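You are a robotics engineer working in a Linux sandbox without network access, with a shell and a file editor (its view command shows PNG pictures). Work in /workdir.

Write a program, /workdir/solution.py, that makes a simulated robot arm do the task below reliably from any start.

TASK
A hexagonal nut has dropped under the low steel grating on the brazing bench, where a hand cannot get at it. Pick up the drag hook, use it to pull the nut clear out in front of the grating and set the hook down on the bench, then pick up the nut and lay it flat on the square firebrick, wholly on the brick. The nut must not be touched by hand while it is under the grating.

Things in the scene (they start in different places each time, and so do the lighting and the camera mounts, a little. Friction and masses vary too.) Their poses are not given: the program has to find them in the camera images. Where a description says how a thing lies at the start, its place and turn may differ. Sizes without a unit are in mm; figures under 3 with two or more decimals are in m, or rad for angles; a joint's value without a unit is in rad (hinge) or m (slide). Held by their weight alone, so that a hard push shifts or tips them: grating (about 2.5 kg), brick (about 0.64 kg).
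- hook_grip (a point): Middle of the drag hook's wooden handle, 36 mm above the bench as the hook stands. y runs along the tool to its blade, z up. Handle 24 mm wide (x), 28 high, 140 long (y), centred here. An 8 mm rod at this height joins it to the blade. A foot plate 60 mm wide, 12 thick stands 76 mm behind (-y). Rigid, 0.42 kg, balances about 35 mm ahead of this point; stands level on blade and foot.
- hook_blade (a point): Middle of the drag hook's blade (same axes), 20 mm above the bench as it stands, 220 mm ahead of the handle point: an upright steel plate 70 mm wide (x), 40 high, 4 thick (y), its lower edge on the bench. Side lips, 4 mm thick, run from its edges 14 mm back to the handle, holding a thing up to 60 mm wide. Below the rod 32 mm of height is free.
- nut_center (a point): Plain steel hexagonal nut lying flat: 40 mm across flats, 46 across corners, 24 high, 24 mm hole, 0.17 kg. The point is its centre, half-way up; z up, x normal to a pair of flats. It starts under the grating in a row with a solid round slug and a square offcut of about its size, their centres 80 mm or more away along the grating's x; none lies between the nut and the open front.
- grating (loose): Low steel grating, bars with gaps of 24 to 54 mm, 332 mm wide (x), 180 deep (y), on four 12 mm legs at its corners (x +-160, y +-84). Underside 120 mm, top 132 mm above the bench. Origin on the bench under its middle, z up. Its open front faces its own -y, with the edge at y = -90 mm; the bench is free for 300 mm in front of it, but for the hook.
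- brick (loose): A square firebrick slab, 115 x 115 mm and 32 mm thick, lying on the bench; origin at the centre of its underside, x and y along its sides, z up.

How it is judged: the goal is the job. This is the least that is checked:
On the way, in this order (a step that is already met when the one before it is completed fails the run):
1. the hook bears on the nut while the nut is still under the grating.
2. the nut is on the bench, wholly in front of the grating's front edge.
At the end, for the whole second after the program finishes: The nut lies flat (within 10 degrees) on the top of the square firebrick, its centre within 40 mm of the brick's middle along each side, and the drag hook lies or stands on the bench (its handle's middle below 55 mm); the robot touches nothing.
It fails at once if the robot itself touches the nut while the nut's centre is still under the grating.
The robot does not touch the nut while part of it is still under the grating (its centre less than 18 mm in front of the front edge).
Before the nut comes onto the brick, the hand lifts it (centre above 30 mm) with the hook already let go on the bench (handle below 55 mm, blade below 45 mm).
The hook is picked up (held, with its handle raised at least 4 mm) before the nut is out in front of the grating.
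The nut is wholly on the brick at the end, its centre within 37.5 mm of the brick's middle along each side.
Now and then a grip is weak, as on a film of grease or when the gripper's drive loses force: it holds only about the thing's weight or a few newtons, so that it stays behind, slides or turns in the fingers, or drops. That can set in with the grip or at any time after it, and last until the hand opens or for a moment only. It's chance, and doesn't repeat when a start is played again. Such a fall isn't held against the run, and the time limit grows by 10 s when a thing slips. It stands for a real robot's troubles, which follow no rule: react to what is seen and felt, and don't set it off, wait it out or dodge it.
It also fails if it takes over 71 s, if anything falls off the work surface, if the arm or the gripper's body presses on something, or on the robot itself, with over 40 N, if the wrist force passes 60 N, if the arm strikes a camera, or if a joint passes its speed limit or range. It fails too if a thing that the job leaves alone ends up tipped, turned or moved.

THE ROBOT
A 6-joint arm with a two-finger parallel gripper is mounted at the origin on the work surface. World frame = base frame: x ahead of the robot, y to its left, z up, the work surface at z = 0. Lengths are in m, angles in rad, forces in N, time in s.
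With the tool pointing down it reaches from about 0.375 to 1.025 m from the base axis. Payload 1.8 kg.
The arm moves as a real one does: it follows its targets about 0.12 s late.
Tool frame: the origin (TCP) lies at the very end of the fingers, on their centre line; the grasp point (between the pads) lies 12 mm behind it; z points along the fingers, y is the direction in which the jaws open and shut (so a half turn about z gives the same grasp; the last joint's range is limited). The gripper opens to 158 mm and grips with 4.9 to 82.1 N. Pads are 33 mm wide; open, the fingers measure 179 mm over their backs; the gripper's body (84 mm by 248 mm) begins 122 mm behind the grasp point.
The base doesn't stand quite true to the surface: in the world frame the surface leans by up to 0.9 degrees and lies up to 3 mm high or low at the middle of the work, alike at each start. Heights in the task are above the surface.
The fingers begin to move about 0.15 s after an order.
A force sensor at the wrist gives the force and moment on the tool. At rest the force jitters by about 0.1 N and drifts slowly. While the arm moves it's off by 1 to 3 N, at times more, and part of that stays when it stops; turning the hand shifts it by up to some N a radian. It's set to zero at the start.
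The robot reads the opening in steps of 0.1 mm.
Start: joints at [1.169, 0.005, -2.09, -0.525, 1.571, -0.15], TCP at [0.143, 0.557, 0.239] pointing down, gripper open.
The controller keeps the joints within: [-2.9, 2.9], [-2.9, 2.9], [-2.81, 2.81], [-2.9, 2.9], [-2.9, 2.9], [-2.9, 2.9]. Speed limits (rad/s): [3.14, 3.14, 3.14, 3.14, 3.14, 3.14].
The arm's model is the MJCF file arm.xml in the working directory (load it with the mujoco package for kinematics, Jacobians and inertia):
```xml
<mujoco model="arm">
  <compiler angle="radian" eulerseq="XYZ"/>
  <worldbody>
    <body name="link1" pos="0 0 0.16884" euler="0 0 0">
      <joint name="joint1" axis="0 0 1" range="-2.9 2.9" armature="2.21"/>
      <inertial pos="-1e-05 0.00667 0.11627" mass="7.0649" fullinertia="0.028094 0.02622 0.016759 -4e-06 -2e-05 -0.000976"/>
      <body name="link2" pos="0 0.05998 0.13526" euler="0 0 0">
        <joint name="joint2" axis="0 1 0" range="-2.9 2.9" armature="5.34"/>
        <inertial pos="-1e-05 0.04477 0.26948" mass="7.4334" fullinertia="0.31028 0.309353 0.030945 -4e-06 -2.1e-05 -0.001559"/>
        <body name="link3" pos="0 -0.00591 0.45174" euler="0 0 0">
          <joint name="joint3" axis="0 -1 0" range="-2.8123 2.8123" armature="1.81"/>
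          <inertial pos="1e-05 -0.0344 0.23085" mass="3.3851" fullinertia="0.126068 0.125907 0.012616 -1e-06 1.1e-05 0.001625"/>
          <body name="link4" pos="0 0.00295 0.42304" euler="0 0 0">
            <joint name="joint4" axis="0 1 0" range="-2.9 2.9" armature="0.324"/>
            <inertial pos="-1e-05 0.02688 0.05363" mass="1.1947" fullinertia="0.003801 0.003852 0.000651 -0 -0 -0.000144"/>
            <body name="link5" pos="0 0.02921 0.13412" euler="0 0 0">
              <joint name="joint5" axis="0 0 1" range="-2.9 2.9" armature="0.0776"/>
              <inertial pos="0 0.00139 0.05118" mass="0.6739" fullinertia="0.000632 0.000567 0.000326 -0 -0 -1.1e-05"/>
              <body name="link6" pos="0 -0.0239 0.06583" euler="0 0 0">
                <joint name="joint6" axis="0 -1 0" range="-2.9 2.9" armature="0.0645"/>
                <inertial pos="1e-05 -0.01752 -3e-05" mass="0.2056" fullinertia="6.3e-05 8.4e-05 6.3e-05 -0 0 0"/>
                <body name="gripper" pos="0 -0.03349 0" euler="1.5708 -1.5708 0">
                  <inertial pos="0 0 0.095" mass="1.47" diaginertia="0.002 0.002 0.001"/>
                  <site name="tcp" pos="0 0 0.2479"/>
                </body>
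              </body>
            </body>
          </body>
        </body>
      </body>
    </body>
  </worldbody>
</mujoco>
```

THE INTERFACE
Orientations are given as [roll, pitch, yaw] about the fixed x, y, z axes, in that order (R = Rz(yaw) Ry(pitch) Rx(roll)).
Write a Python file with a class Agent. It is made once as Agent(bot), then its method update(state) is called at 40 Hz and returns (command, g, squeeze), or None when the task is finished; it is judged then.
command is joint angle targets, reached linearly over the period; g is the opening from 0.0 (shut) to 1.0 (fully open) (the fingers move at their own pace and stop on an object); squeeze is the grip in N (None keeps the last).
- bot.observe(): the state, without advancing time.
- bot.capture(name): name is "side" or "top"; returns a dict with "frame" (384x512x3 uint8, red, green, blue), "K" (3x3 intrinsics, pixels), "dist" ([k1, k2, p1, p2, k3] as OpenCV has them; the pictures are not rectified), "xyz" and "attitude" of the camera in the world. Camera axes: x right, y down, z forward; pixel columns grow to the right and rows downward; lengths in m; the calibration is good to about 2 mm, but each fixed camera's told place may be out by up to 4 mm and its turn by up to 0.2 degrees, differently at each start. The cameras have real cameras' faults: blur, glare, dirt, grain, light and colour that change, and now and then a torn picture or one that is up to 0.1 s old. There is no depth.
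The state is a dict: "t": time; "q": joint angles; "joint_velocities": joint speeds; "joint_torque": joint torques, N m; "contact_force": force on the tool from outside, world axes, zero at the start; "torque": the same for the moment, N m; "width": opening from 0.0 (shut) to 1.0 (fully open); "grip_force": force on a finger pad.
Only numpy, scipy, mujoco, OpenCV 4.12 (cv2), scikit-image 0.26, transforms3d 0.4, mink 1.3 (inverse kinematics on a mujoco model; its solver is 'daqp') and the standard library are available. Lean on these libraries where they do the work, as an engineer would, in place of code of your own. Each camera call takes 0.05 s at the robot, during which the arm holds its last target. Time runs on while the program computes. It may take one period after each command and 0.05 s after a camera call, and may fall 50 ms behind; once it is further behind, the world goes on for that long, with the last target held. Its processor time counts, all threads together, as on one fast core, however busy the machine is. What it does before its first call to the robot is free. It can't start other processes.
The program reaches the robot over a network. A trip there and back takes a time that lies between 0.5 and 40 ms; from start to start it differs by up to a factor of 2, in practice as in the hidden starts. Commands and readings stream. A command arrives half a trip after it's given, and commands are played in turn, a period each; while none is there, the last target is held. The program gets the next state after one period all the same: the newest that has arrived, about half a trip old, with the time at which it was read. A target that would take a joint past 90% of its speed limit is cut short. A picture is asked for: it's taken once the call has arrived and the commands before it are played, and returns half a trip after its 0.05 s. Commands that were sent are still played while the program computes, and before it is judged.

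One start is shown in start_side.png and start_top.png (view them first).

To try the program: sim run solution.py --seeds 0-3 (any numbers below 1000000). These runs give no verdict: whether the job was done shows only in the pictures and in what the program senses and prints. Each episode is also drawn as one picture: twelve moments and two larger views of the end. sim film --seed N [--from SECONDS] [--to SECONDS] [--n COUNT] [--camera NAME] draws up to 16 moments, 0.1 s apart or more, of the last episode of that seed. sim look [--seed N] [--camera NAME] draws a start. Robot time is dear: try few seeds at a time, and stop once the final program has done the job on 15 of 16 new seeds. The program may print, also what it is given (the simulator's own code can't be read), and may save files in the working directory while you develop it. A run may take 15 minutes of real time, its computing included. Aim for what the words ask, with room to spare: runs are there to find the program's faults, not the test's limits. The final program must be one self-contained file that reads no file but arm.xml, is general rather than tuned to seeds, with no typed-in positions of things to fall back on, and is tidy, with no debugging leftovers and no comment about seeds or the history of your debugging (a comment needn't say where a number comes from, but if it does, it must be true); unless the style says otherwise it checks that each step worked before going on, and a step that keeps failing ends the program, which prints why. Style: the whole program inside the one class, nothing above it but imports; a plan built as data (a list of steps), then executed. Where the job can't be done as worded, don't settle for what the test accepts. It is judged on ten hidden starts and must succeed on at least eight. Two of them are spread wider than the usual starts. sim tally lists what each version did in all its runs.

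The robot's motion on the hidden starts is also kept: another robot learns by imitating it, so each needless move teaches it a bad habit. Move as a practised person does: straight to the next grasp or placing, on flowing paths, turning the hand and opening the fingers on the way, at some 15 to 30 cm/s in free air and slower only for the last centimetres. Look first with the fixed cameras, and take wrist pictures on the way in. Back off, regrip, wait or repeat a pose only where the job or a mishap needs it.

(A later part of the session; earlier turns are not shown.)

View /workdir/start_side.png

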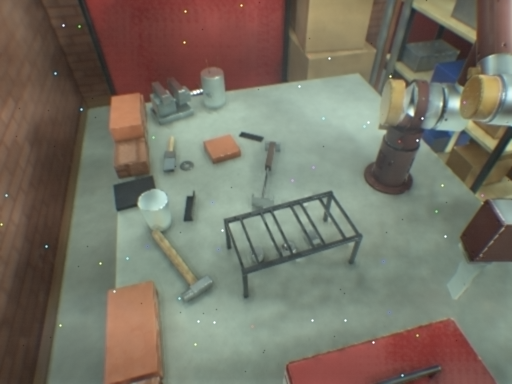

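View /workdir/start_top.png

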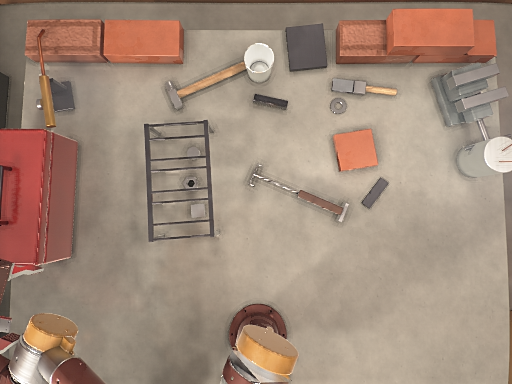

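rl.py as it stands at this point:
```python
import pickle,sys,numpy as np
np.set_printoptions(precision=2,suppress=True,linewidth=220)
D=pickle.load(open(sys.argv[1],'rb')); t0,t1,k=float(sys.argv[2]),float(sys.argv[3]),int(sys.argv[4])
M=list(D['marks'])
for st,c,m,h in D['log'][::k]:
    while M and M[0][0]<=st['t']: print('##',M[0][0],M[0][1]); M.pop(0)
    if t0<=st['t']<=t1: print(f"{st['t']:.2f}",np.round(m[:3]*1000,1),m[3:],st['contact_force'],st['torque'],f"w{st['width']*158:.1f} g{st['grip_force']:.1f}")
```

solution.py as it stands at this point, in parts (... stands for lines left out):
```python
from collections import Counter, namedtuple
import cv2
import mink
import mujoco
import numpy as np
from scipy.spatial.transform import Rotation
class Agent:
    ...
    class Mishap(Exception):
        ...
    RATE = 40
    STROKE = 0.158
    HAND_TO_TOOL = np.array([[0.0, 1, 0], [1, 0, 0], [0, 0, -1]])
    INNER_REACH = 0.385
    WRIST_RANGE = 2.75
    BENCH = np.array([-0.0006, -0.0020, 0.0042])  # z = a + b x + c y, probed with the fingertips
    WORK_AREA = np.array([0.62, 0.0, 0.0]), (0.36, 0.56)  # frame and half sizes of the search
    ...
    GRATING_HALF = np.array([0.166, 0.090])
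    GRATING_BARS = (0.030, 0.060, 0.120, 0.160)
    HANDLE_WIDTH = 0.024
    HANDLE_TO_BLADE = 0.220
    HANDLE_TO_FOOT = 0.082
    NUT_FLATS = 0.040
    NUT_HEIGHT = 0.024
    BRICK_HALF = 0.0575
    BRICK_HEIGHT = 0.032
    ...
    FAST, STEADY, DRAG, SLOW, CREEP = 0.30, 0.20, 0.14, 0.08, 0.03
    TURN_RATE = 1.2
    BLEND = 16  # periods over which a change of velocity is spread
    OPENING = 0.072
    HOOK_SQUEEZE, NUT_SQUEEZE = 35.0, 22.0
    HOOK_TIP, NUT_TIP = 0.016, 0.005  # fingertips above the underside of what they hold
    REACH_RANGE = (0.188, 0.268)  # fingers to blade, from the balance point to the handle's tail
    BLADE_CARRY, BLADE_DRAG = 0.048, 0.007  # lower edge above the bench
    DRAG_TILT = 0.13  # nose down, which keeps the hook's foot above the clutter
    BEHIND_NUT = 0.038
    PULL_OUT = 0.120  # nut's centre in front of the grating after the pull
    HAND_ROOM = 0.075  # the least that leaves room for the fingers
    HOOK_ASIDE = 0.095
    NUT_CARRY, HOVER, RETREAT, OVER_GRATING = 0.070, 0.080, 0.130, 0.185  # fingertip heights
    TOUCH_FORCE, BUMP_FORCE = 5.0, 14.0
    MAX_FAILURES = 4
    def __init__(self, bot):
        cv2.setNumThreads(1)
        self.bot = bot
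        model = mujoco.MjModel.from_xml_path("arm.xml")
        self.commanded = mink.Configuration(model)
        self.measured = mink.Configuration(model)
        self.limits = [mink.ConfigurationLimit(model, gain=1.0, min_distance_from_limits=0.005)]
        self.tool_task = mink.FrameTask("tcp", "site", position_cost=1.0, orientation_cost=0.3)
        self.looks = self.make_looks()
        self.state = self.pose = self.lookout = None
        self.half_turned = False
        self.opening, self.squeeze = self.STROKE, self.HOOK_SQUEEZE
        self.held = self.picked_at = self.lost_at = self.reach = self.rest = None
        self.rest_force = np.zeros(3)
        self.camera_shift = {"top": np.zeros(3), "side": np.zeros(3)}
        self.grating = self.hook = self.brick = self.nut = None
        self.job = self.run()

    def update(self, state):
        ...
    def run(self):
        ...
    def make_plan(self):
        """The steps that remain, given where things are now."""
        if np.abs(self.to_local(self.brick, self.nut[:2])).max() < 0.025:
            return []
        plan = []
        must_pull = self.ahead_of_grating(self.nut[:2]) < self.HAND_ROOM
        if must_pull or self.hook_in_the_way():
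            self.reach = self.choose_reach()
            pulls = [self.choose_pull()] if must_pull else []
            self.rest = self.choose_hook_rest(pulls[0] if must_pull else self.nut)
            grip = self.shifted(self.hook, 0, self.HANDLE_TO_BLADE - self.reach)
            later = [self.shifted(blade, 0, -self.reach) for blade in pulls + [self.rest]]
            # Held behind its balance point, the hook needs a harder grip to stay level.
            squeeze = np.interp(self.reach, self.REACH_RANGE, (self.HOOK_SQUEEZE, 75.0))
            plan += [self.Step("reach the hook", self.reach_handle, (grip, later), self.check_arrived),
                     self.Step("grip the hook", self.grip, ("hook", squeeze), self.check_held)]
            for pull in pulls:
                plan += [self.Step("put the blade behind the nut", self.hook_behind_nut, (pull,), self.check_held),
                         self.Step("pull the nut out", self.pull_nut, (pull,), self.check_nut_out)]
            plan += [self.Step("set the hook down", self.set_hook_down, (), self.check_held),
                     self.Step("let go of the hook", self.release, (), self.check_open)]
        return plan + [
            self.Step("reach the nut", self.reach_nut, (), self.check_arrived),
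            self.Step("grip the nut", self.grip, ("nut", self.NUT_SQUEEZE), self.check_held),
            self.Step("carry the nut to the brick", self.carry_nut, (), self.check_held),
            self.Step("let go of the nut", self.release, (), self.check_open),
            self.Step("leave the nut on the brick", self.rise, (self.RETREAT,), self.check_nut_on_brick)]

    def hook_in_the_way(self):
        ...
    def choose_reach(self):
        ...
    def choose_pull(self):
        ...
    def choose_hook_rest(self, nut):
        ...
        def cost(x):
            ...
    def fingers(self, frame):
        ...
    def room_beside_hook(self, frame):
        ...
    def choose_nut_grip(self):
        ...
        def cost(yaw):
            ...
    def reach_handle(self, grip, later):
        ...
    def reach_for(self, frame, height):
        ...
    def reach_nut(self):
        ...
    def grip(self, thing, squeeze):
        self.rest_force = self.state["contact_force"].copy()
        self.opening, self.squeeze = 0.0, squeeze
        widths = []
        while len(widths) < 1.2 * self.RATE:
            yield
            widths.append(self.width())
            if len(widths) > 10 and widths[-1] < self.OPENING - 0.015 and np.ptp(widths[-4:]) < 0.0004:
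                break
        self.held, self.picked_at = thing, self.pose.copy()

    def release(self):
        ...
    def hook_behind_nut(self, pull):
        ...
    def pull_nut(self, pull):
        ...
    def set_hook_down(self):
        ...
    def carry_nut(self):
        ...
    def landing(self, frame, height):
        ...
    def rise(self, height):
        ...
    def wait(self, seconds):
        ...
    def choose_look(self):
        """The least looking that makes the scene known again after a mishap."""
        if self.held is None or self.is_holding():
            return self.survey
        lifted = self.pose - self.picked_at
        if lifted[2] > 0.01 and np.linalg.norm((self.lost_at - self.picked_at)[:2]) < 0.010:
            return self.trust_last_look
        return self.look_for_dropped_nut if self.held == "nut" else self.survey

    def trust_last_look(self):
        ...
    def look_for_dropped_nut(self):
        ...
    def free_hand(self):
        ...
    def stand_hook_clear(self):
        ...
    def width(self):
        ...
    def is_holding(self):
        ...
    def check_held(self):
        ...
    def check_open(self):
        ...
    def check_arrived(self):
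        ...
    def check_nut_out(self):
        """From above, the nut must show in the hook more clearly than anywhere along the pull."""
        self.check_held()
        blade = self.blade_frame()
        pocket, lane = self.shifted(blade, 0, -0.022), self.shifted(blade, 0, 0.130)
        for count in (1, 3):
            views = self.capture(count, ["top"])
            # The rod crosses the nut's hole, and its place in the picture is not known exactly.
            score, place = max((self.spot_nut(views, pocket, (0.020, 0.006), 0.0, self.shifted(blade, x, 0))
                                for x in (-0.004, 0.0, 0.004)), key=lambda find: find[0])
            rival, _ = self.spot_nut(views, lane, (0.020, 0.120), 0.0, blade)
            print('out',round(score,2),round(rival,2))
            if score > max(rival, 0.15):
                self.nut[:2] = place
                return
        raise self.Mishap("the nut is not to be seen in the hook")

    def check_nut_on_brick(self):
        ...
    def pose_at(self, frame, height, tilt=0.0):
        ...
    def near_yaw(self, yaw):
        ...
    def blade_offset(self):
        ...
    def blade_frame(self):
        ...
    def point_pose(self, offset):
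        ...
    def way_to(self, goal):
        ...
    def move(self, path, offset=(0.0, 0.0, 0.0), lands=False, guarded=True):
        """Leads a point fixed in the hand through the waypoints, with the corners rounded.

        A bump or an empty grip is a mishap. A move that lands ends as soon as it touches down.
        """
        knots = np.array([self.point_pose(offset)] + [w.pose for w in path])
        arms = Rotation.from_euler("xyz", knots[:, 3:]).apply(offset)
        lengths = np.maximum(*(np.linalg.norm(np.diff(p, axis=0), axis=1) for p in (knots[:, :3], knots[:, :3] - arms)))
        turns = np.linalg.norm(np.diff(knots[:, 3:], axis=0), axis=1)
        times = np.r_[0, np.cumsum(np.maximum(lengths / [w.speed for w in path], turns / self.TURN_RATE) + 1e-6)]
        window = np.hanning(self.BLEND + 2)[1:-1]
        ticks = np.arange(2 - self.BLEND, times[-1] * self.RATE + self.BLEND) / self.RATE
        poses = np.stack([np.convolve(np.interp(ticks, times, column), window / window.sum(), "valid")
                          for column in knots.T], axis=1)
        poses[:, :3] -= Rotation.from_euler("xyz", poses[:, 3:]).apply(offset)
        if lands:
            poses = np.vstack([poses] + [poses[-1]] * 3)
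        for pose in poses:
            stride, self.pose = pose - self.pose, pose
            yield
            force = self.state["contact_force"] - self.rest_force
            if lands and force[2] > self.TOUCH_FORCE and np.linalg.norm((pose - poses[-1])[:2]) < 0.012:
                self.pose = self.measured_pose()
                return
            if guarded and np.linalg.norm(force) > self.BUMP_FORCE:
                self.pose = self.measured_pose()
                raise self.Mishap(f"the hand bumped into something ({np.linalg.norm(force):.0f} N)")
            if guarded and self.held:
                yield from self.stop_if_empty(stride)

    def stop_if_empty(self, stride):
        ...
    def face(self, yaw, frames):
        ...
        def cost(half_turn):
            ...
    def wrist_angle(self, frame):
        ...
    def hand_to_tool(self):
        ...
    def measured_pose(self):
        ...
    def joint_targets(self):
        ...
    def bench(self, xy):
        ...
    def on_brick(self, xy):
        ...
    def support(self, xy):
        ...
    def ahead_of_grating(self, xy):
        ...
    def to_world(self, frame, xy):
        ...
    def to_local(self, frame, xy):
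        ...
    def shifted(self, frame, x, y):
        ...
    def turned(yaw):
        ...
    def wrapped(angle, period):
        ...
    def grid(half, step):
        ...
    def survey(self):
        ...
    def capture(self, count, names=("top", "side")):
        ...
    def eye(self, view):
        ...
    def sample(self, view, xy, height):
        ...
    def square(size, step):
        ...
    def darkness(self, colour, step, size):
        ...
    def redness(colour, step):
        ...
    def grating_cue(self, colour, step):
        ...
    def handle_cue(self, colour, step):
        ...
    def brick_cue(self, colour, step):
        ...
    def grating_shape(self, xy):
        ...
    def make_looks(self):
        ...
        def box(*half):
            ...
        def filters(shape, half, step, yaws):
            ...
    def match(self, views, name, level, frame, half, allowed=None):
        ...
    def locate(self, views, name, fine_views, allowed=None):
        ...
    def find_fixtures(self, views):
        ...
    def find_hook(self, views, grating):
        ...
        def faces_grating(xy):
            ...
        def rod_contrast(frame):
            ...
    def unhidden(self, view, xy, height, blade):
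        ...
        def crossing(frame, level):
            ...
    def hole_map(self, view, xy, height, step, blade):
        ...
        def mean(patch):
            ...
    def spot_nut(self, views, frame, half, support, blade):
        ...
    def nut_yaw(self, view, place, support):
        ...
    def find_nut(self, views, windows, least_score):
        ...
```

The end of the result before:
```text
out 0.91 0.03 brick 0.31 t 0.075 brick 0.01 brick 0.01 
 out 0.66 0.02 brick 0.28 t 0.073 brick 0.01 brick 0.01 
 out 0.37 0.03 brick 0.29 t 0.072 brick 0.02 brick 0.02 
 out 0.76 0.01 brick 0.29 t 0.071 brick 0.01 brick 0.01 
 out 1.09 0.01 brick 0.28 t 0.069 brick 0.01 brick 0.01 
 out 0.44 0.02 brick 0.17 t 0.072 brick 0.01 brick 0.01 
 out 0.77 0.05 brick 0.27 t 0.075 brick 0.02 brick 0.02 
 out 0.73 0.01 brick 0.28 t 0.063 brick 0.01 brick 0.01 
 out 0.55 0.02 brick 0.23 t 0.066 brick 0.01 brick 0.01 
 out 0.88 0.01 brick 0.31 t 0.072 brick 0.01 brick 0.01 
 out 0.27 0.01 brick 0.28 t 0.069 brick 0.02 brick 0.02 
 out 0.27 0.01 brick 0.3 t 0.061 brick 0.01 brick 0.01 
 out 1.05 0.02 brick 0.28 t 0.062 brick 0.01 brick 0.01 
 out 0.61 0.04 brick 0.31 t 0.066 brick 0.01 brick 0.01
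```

```bash
cd /workdir; python - <<'E'
s=open('solution.py').read()
def rep(a,b):
    global s
    assert s.count(a)==1,(s.count(a),a); s=s.replace(a,b)
rep('''        for pose in poses:
            stride,''','''        # A move that starts from a bump must be free to leave it.
        limit = max(self.BUMP_FORCE, np.linalg.norm(self.state["contact_force"] - self.rest_force) + 6)
        for pose in poses:
            stride,''')
rep("np.linalg.norm(force) > self.BUMP_FORCE","np.linalg.norm(force) > limit")
rep("self.shifted(blade, 0, -0.022), self","self.shifted(blade, 0, -0.026), self")
rep("(0.020, 0.006)","(0.021, 0.010)")
open('solution.py','w').write(s)
E
cat > inj.sh <<'E'
#!/bin/bash
# inj.sh seed "step" delay duration mode
cat solution.py dev_tail.py > inj_$1.py
cat >> inj_$1.py <<EOF
_B2=Agent
class Agent(_B2):
    def update(s,st):
        r=super().update(st)
        m=[x for x in s.marks if x[1]=="$2"]
        if r and m and m[0][0]+$3<=st['t']<m[0][0]+$3+$4 and s.held:
            return (r[0],((.024 if s.held=='hook' else .040)+.003)/.158,r[2]) if "$5"=="open" else (r[0],r[1],4.9)
        return r
EOF
sim run inj_$1.py --seeds $1
E
chmod +x inj.sh; ./inj.sh 14 "put the blade behind the nut" 1.25 0.3 open; ./inj.sh 15 "pull the nut out" 0.7 0.3 open; ./inj.sh 16 "carry the nut to the brick" 1.0 0.3 open
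```

```text
seed 14: ran (27.75 s, 0.53 s of it while the program computed)
  peaks (forces smoothed over 0.04 s; joint_speed as a share of its limit): {'wrist_N': 7.01, 'joint_speed': 0.44}
  printed:
    nut 0.88 [0.572 0.263]
    6.8 s: could not put the blade behind the nut: the hook is not in the fingers (they are 21 mm apart)
    nut 0.79 [0.572 0.263]
    out 0.7 0.04
    brick 0.3
    26.4 s: the nut is on the brick
    runs/15500992_22731.pkl grip widths [23.9, 23.9, 39.9]
seed 14 drawn, picture: /workdir/pics/film_40_14.png
1 run
seed 15: ran (27.33 s, 0.48 s of it while the program computed)
  peaks (forces smoothed over 0.04 s; joint_speed as a share of its limit): {'wrist_N': 6.5, 'joint_speed': 0.37}
  printed:
    nut 1.43 [0.524 0.289]
    out 0.07 0.49
    out 0.02 0.59
    9.0 s: could not pull the nut out: the nut is not to be seen in the hook
    9.8 s: while putting the hook down: the hook is not in the fingers (they are 21 mm apart)
    nut 0.92 [0.516 0.13 ]
    brick 0.23
    26.0 s: the nut is on the brick
    runs/15548343_23961.pkl grip widths [23.9, 23.9, 41.6]
seed 15 drawn, picture: /workdir/pics/film_41_15.png
1 run
seed 16: ran (23.54 s, 0.25 s of it while the program computed)
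  peaks (forces smoothed over 0.04 s; joint_speed as a share of its limit): {'wrist_N': 6.64, 'joint_speed': 0.47}
  printed:
    nut 0.76 [0.463 0.272]
    out 0.46 0.04
    14.7 s: could not carry the nut to the brick: the nut is not in the fingers (they are 31 mm apart)
    nut 0.82 [ 0.48  -0.088]
    brick 0.3
    22.2 s: the nut is on the brick
    runs/15586401_25402.pkl grip widths [24.0, 39.9, 40.0]
seed 16 drawn, picture: /workdir/pics/film_42_16.png
1 run
```

View /workdir/pics/film_41_15.png

View /workdir/pics/film_40_14.png

```bash
cd /workdir; python rl.py runs/15548343_23961.pkl 6.8 10.5 4;  python rl.py runs/15548343_23961.pkl 17.5 23.5 8 | grep -v '##'; python - <<'E'
import pickle
for m in pickle.load(open('runs/15548343_23961.pkl','rb'))['marks']: print(m[0],m[1],m[2]['hook'].round(3),m[2]['nut'].round(3))
E
```

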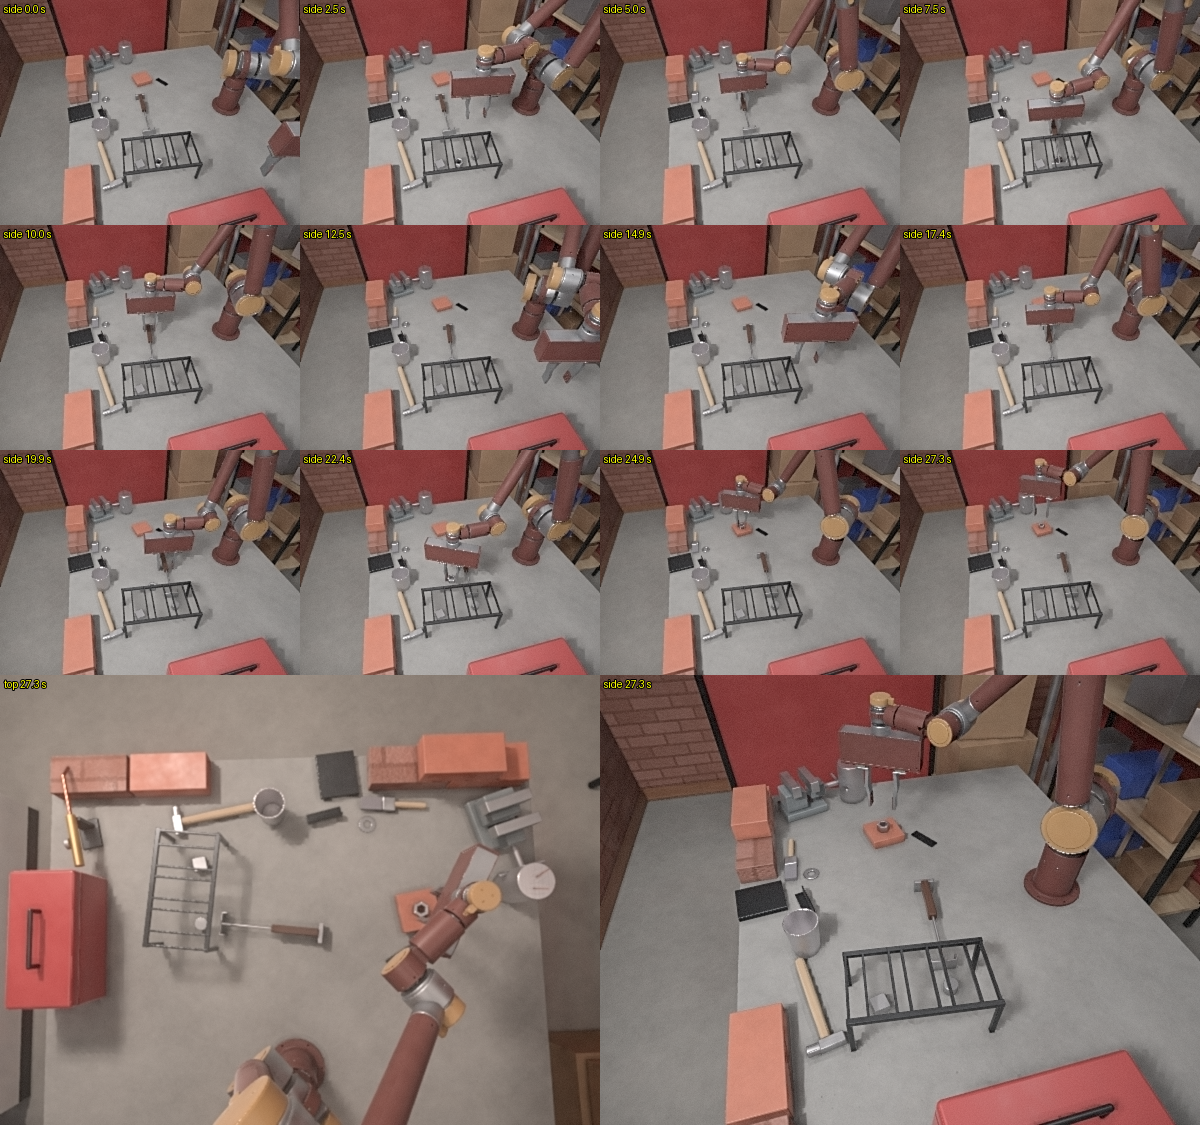

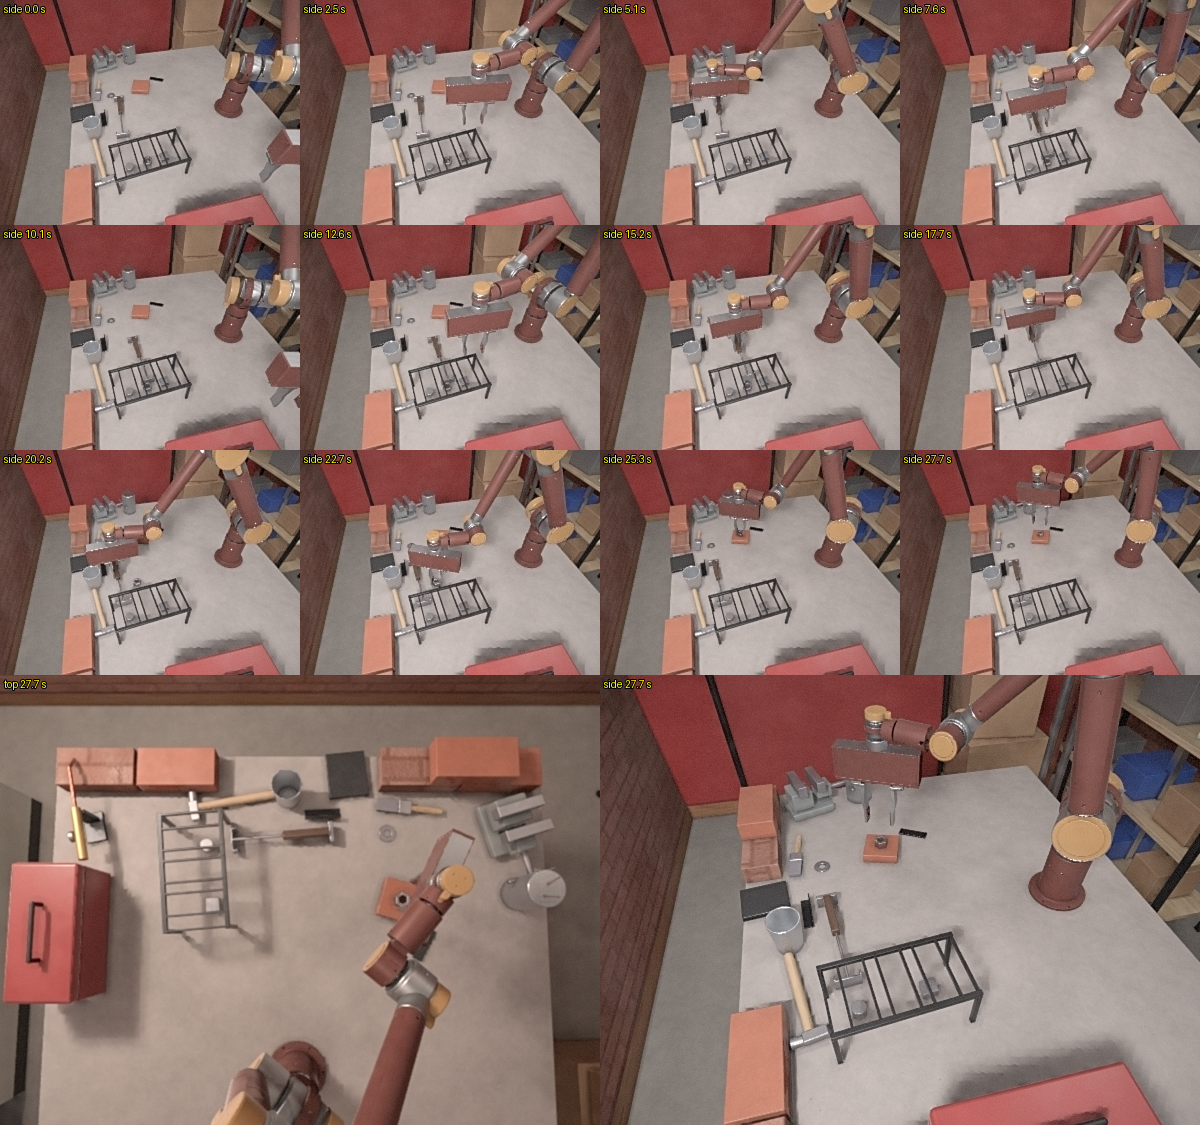

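```text
## 0.0 reach the hook
## 4.15 grip the hook
## 4.6 put the blade behind the nut
6.80 [506.4 143.3  48.3] [-0.11  0.   -0.12] [-0.49  0.45 -5.27] [ 0.35 -0.04  0.  ] w23.9 g34.9
6.90 [506.5 143.9  46.9] [-0.13  0.   -0.12] [-0.23  0.31 -4.15] [ 0.38 -0.04  0.  ] w23.9 g34.9
## 6.925 pull the nut out
7.00 [506.8 143.9  46.8] [-0.13  0.   -0.12] [-0.42 -0.02 -3.99] [ 0.35 -0.04  0.01] w23.9 g34.9
7.10 [507.  143.7  46.9] [-0.13 -0.   -0.12] [ 0.17 -0.1  -4.04] [ 0.34 -0.05 -0.  ] w23.9 g34.9
7.20 [506.9 143.6  46.9] [-0.13  0.   -0.12] [ 0.01 -0.13 -4.38] [ 0.37 -0.02 -0.03] w23.9 g34.9
7.30 [507.  140.5  46.5] [-0.13  0.   -0.11] [ 0.44  0.84 -2.69] [ 0.52 -0.22  0.04] w23.9 g34.9
7.40 [503.6 131.5  44.3] [-0.13  0.01 -0.11] [-0.22 -0.53 -5.65] [ 0.34  0.06 -0.02] w23.9 g34.9
7.50 [503.  122.6  45. ] [-0.13  0.01 -0.11] [ 0.01  1.34 -4.7 ] [ 0.52 -0.04  0.01] w23.9 g34.9
7.60 [502.9 110.4  46.2] [-0.13  0.   -0.12] [ 0.36  0.24 -3.96] [ 0.47 -0.09 -0.  ] w23.9 g34.9
7.70 [501.2  96.7  46.4] [-0.13  0.   -0.12] [-0.51  0.63 -4.79] [ 0.48 -0.04  0.01] w23.9 g34.9
7.80 [499.9  82.   46.8] [-0.13 -0.   -0.12] [-0.78 -0.47 -0.74] [ 0.21  0.04 -0.01] w25.1 g0.0
7.90 [500.3  67.9  48.3] [-0.13 -0.   -0.12] [ 0.77 -1.02  0.83] [ 0.25 -0.07  0.01] w26.8 g0.0
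8.00 [497.6  53.9  47.5] [-0.13 -0.   -0.12] [-0.64  0.69  0.3 ] [ 0.17 -0.01  0.01] w27.0 g0.0
8.10 [495.6  40.5  47.1] [-0.13 -0.   -0.12] [-0.19 -0.57 -1.44] [ 0.36 -0.79  0.11] w24.9 g1.8
8.20 [494.1  27.6  47.1] [-0.13 -0.   -0.12] [-0.03  2.11  1.54] [ 0.73 -0.04  0.  ] w21.6 g35.0
8.30 [492.5  13.5  47. ] [-0.13 -0.   -0.12] [-0.72  1.99  0.96] [ 0.64 -0.07  0.01] w21.5 g35.0
8.40 [490.8  -0.5  47. ] [-0.13 -0.   -0.12] [-0.15  1.29  1.54] [ 0.67 -0.12  0.02] w21.5 g35.0
8.50 [489.1 -14.6  46.9] [-0.13 -0.   -0.12] [0.75 1.57 3.27] [ 0.69 -0.1   0.  ] w21.6 g35.0
8.60 [487.5 -28.5  46.8] [-0.13 -0.   -0.12] [-0.55  2.86  2.66] [ 0.71 -0.1   0.  ] w21.6 g35.0
8.70 [485.7 -42.5  46.8] [-0.13 -0.   -0.12] [0.41 2.32 2.42] [ 0.72 -0.14  0.  ] w21.6 g35.0
8.80 [483.5 -56.5  46.8] [-0.13 -0.   -0.12] [-0.15  0.02  0.  ] [ 0.54 -0.1   0.  ] w21.6 g35.0
8.90 [481.8 -67.1  46.8] [-0.13 -0.   -0.12] [-0.51 -0.31  0.55] [ 0.37 -0.09 -0.  ] w21.5 g35.0
9.00 [481.  -71.8  46.7] [-0.13  0.   -0.12] [-0.   -0.01 -1.6 ] [ 0.37 -0.08 -0.01] w21.5 g35.0
9.31 [481.2 -72.6  46.7] [-0.13 -0.   -0.12] [-0.79  0.5  -0.06] [ 0.39  0.19 -0.04] w21.5 g35.0
9.41 [481.3 -72.6  46.7] [-0.13 -0.   -0.12] [-1.42 -0.49  0.13] [ 0.01  0.25 -0.04] w21.5 g35.0
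9.51 [481.4 -70.9  46.6] [-0.11 -0.   -0.12] [ 0.86 -0.47 -3.49] [ 0.1  -0.26  0.  ] w21.5 g34.9
9.61 [478.4 -67.6  48.3] [-0.08  0.01 -0.12] [-1.96  0.   -6.26] [ 0.22  0.11 -0.01] w21.1 g36.6
9.71 [479.2 -66.   54.5] [-0.05  0.   -0.12] [-0.58 -1.19 -0.12] [-0.04  0.03 -0.01] w10.2 g0.0
9.81 [480.4 -62.5  60.5] [-0.02 -0.   -0.12] [ 0.87 -1.31  0.15] [-0.04  0.02 -0.  ] w1.2 g0.0
9.91 [480.1 -60.4  62.9] [-0.01 -0.   -0.12] [ 0.17 -0.01  0.76] [-0.05 -0.02  0.01] w19.8 g0.0
10.01 [478.8 -59.4  62.5] [-0.   -0.   -0.12] [ 0.34  0.35 -0.5 ] [-0.03  0.02 -0.  ] w48.4 g0.0
10.11 [478.3 -59.   62.2] [-0.   -0.   -0.12] [-0.25 -0.17  0.29] [-0.03  0.01  0.  ] w68.6 g0.0
10.21 [477.9 -58.8  62.3] [-0.    0.   -0.12] [ 0.14 -0.35 -0.22] [-0.05 -0.03 -0.01] w71.6 g0.0
10.31 [475.1 -58.   64.2] [-0.    0.   -0.12] [-0.34 -2.45 -1.34] [-0.3  -0.05 -0.  ] w72.0 g0.0
10.41 [468.5 -46.9  71.8] [-0.    0.   -0.13] [-0.24 -1.2  -1.74] [-0.15 -0.07  0.  ] w72.0 g0.0
## 13.0583 reach the hook
## 16.9083 grip the hook
## 17.3583 set the hook down
## 19.2833 let go of the hook
## 19.6083 reach the nut
## 21.3583 grip the nut
## 21.7333 carry the nut to the brick
## 24.8833 let go of the nut
## 25.1333 leave the nut on the brick
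17.51 [489.3 -25.4  14.5] [ 0.   -0.   -0.14] [-0.69 -0.08  1.63] [ 0.05  0.37 -0.04] w23.9 g35.0
17.71 [485.4 -24.3  19.3] [ 0.    0.01 -0.14] [-1.71  0.8  -7.22] [ 0.1   0.1  -0.02] w23.9 g35.0
17.91 [484.3 -19.1  43.7] [ 0.    0.01 -0.14] [ 0.24 -0.44 -3.69] [-0.05 -0.03  0.01] w23.9 g35.0
18.11 [475.7  -9.4  60.9] [-0.   -0.01 -0.14] [ 1.82 -1.41 -2.09] [-0.18 -0.39 -0.  ] w23.9 g35.0
18.31 [436.6   9.1  54.2] [ 0.    0.01 -0.13] [-0.7  -0.05 -4.51] [ 0.03 -0.01 -0.  ] w23.9 g35.0
18.51 [410.7  22.3  47.3] [ 0.    0.01 -0.12] [-1.56 -0.29 -4.13] [ 0.03  0.36 -0.01] w23.9 g35.0
18.71 [406.4  24.8  30.6] [ 0.    0.   -0.12] [ 0.37  0.43 -5.05] [0.09 0.03 0.  ] w23.9 g35.0
18.91 [408.5  25.1  23.1] [ 0.   -0.   -0.12] [-0.12  0.44 -3.96] [-0.02 -0.04  0.01] w23.9 g35.0
19.11 [408.   26.4  17.3] [ 0.    0.   -0.12] [-0.4   0.16 -5.1 ] [ 0.    0.01 -0.  ] w23.9 g35.0
19.31 [408.2  26.9  16.1] [ 0.   -0.   -0.12] [-0.23  0.01 -4.31] [-0.    0.    0.01] w23.9 g35.0
19.51 [409.8  26.7  17.1] [-0.   -0.   -0.12] [ 1.3  -0.29  0.7 ] [-0.05 -0.08 -0.01] w36.0 g0.0
19.71 [409.8  26.6  17.1] [-0.   -0.   -0.12] [ 0.32 -0.43  0.41] [-0.08 -0.03  0.01] w70.9 g0.0
19.91 [406.3  27.2  21.2] [ 0.    0.   -0.12] [-0.85  0.94 -1.27] [0.01 0.02 0.  ] w72.0 g0.0
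20.11 [408.4  31.5  49.8] [-0.    0.   -0.14] [-1.69 -1.08  0.77] [-0.2   0.13  0.  ] w72.0 g0.0
20.31 [441.2  60.5  68.2] [ 0.   -0.   -0.24] [0.23 2.23 1.56] [-0.02  0.06 -0.  ] w72.0 g0.0
20.51 [483.4 100.6  73.8] [ 0.   -0.   -0.38] [-0.68 -0.82  0.92] [-0.02 -0.02 -0.  ] w72.0 g0.0
20.71 [510.1 127.4  62.8] [-0.    0.   -0.47] [0.2  1.05 1.16] [ 0.12 -0.08 -0.01] w72.0 g0.0
20.91 [514.1 130.1  29.4] [-0.    0.   -0.48] [ 1.85 -0.89 -0.67] [-0.04 -0.08  0.01] w72.0 g0.0
21.11 [514.3 130.2   9. ] [-0.    0.   -0.49] [ 0.45 -1.26 -1.92] [-0.04  0.01  0.  ] w72.0 g0.0
21.31 [515.4 130.4   4. ] [-0.    0.   -0.49] [ 0.02 -0.31 -0.13] [-0.02  0.02 -0.  ] w72.0 g0.0
21.51 [515.9 130.4   4.2] [-0.   -0.   -0.49] [ 0.13 -0.36  0.11] [-0.04  0.01  0.  ] w72.0 g0.0
21.71 [515.9 130.4   4.1] [ 0.   -0.   -0.49] [-0.09 -0.51  0.75] [-0.02  0.14  0.01] w41.6 g22.0
21.91 [516.  130.4   4.1] [-0.   -0.   -0.49] [-0.72 -0.43  2.87] [-0.07  0.33 -0.  ] w41.6 g22.0
22.11 [513.4 130.3  12.7] [-0.    0.01 -0.49] [ 0.78 -0.86 -3.14] [ 0.03 -0.    0.01] w41.6 g22.0
22.31 [512.7 128.2  38.9] [-0.    0.   -0.48] [-0.41  2.99  0.26] [ 0.23  0.09 -0.01] w41.6 g22.0
22.51 [512.9  99.7  60.4] [ 0.   -0.   -0.48] [ 2.22 -0.07 -0.71] [ 0.05  0.03 -0.01] w41.6 g22.0
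22.71 [508.   51.2  69. ] [ 0.   -0.   -0.48] [ 0.35  0.24 -2.71] [ 0.03 -0.02  0.  ] w41.6 g22.0
22.91 [499.3  -7.7  67.7] [-0.    0.   -0.48] [ 1.43  0.24 -1.28] [-0.02  0.01 -0.01] w41.6 g22.0
23.11 [492.1 -67.1  67.1] [-0.    0.   -0.48] [ 0.78 -0.43 -1.12] [-0.04 -0.05  0.  ] w41.6 g22.0
23.31 [ 483.8 -125.6   67.7] [-0.    0.   -0.48] [ 0.04  0.87 -4.74] [ 0.01 -0.01 -0.  ] w41.6 g22.0
0.0 reach the hook [ 0.513 -0.115 -0.052] [ 0.524  0.289 -0.038]
4.15 grip the hook [ 0.513 -0.115 -0.052] [ 0.524  0.289 -0.038]
4.6 put the blade behind the nut [ 0.513 -0.115 -0.052] [ 0.524  0.289 -0.038]
6.925 pull the nut out [ 0.513 -0.115 -0.052] [ 0.524  0.289 -0.038]
13.0583 reach the hook [ 0.485 -0.057 -0.14 ] [ 0.516  0.13  -0.486]
16.9083 grip the hook [ 0.485 -0.057 -0.14 ] [ 0.516  0.13  -0.486]
17.3583 set the hook down [ 0.485 -0.057 -0.14 ] [ 0.516  0.13  -0.486]
19.2833 let go of the hook [ 0.404 -0.005 -0.118] [ 0.516  0.13  -0.486]
19.6083 reach the nut [ 0.404 -0.005 -0.118] [ 0.516  0.13  -0.486]
21.3583 grip the nut [ 0.404 -0.005 -0.118] [ 0.516  0.13  -0.486]
21.7333 carry the nut to the brick [ 0.404 -0.005 -0.118] [ 0.516  0.13  -0.486]
24.8833 let go of the nut [ 0.404 -0.005 -0.118] [ 0.457 -0.375 -0.486]
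25.1333 leave the nut on the brick [ 0.404 -0.005 -0.118] [ 0.457 -0.375 -0.486]
```

```bash
cd /workdir; python - <<'E'
s=open('solution.py').read()
def rep(a,b):
    global s
    assert s.count(a)==1,(s.count(a),a); s=s.replace(a,b)
rep('''        lifted = self.pose - self.picked_at
        if lifted[2] > 0.01 and np.linalg.norm((self.lost_at - self.picked_at)[:2]) < 0.010:
''','''        moved = self.lost_at - self.picked_at
        if moved[2] > 0.01 and np.linalg.norm(moved[:2]) < 0.010 and self.state["t"] - self.picked_time < 1.5:
''')
rep("self.held, self.picked_at = thing, self.pose.copy()",'self.held, self.picked_at, self.picked_time = thing, self.pose.copy(), self.state["t"]')
rep("self.held = self.picked_at = self.lost_at = self.reach = self.rest = None","self.held = self.picked_at = self.picked_time = self.lost_at = None\n        self.reach = self.rest = None")
open('solution.py','w').write(s)
E
cat > fuzz.py <<'E'
import numpy as np,sys,io,contextlib
from solution import Agent
import solution
L=Agent(None).looks; Agent.make_looks=lambda s:L
np.set_printoptions(precision=3,suppress=True,linewidth=200)
class T(Agent):
    def survey(s):
        s.grating,s.hook,s.brick,s.nut=[x.copy() for x in s.scene]; yield from ()
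    def check_nut_out(s): pass
    def check_nut_on_brick(s): pass
rng=np.random.default_rng(int(sys.argv[1])); u=rng.uniform; out=[]
for i in range(100):
    A=T(None); g=np.array([u(.41,.61),u(.12,.41),u(-.2,.2)])
    nut=np.r_[A.to_world(g,[rng.choice([-.09,0,.09]),u(-.045,0)]),0]
    b=A.shifted(g,u(-.2,.2),-.09-u(.04,.2)); b[2]+=u(-.7,.7); h=A.shifted(b,0,-.22)
    br=np.array([u(.37,.67),u(-.5,-.2),u(0,1.5)])
    if np.linalg.norm(A.shifted(h,0,.032)[:2])<.385: continue
    A.scene=g,h,br,nut; q=np.array([1.1695,.0056,-2.0997,-.5187,1.571,-.1506]); w=1.; t=0; err=vm=0; clr=9; leg=9; rmin=9; q6=0
    buf=io.StringIO()
    with contextlib.redirect_stdout(buf):
      while t<70:
        r=A.update(dict(t=t,q=q,width=w,contact_force=np.zeros(3)))
        if r is None: break
        vm=max(vm,abs(r[0]-q).max()*40) if t>0 else 0; q=r[0]; t+=.025
        stop=(.024 if A.pose[2]>.01 and np.linalg.norm(A.pose[:2]-A.nut[:2])>.02 and A.held!='nut' else .04)/.158
        w=max(stop,w+np.clip(r[1]-w,-.05,.05)); A.state=dict(A.state,q=q)
        err=max(err,abs(A.measured_pose()-A.pose).max()); q6=max(q6,abs(q[5])); rmin=min(rmin,np.linalg.norm(A.pose[:2]))
        if A.pose[2]<.145:
            P=A.to_world(A.pose[[0,1,5]],[[x*(w*.079+.011),y] for x in(-1,1) for y in(-.017,.017)])
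            clr=min(clr,(np.abs(A.to_local(g,P))-A.GRATING_HALF).max(1).min())
        if A.held=='hook':
            P=A.to_local(g,A.to_world(A.blade_frame(),[[x,y] for x in np.linspace(-.035,.035,8) for y in(.002,-.016)]+[[0,-y] for y in np.linspace(0,.2,20)]))
            leg=min(leg,(np.abs(np.abs(P)-[.16,.084])-.006).max(1).min())
    out.append((t,err,vm,q6,rmin,clr,leg))
    if 'on the brick' not in buf.getvalue() or 'could' in buf.getvalue() or err>.002 or vm>2.5 or clr<.015 or leg<.008: print(i,np.array(out[-1]),A.half_turned,g,A.to_local(g,b[:2]),b[2]-g[2],A.to_local(g,nut[:2]),buf.getvalue()[:90].strip())
out=np.array(out);print(len(out),out.min(0),out.max(0))
E
python fuzz.py 0 &
./inj.sh 17 "put the blade behind the nut" 0 12 weak; ./inj.sh 18 "put the blade behind the nut" 0.2 0.45 open; ./inj.sh 19 "carry the nut to the brick" 1.75 0.3 open; wait
```

```text
seed 17: ran (17.9 s, 0.29 s of it while the program computed)
  peaks (forces smoothed over 0.04 s; joint_speed as a share of its limit): {'wrist_N': 6.87, 'joint_speed': 0.51}
  printed:
    nut 0.84 [0.567 0.119]
    out 0.56 0.04
    brick 0.28
    16.6 s: the nut is on the brick
    runs/15648199_26528.pkl grip widths [23.9, 40.0]
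seed 17 drawn, picture: /workdir/pics/film_43_17.png
1 run
68 [16.1    0.     1.413  2.102  0.444  0.005  0.022] False [0.601 0.328 0.165] [-0.151 -0.15 ] 0.16273845041587165 [-0.09  -0.009] 16.1 s: the nut is on the brick
90 [15.3    0.     1.114  1.229  0.372  0.005  0.022] [18.1    0.     1.727  2.704  0.525  0.082  0.032]
seed 18: ran (29.13 s, 0.47 s of it while the program computed)
  peaks (forces smoothed over 0.04 s; joint_speed as a share of its limit): {'wrist_N': 6.62, 'joint_speed': 0.48}
  printed:
    nut 0.9 [0.601 0.206]
    5.6 s: could not put the blade behind the nut: the hook is not in the fingers (they are 21 mm apart)
    nut 0.9 [0.601 0.206]
    out 0.83 0.01
    22.4 s: could not carry the nut to the brick: the nut is not in the fingers (they are 36 mm apart)
    brick 0.29
    27.8 s: the nut is on the brick
    runs/15705251_27439.pkl grip widths [23.9, 23.9, 40.0, 39.9]
seed 18 drawn, picture: /workdir/pics/film_44_18.png
1 run
seed 19: ran (24.46 s, 0.3 s of it while the program computed)
  peaks (forces smoothed over 0.04 s; joint_speed as a share of its limit): {'wrist_N': 6.22, 'joint_speed': 0.48}
  printed:
    nut 1.38 [0.45  0.345]
    out 0.58 0.05
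    15.7 s: could not carry the nut to the brick: the nut is not in the fingers (they are 31 mm apart)
    nut 0.97 [ 0.538 -0.227]
    brick 0.32
    23.1 s: the nut is on the brick
    runs/15745870_28677.pkl grip widths [23.9, 39.9, 39.9]
seed 19 drawn, picture: /workdir/pics/film_45_19.png
1 run
```

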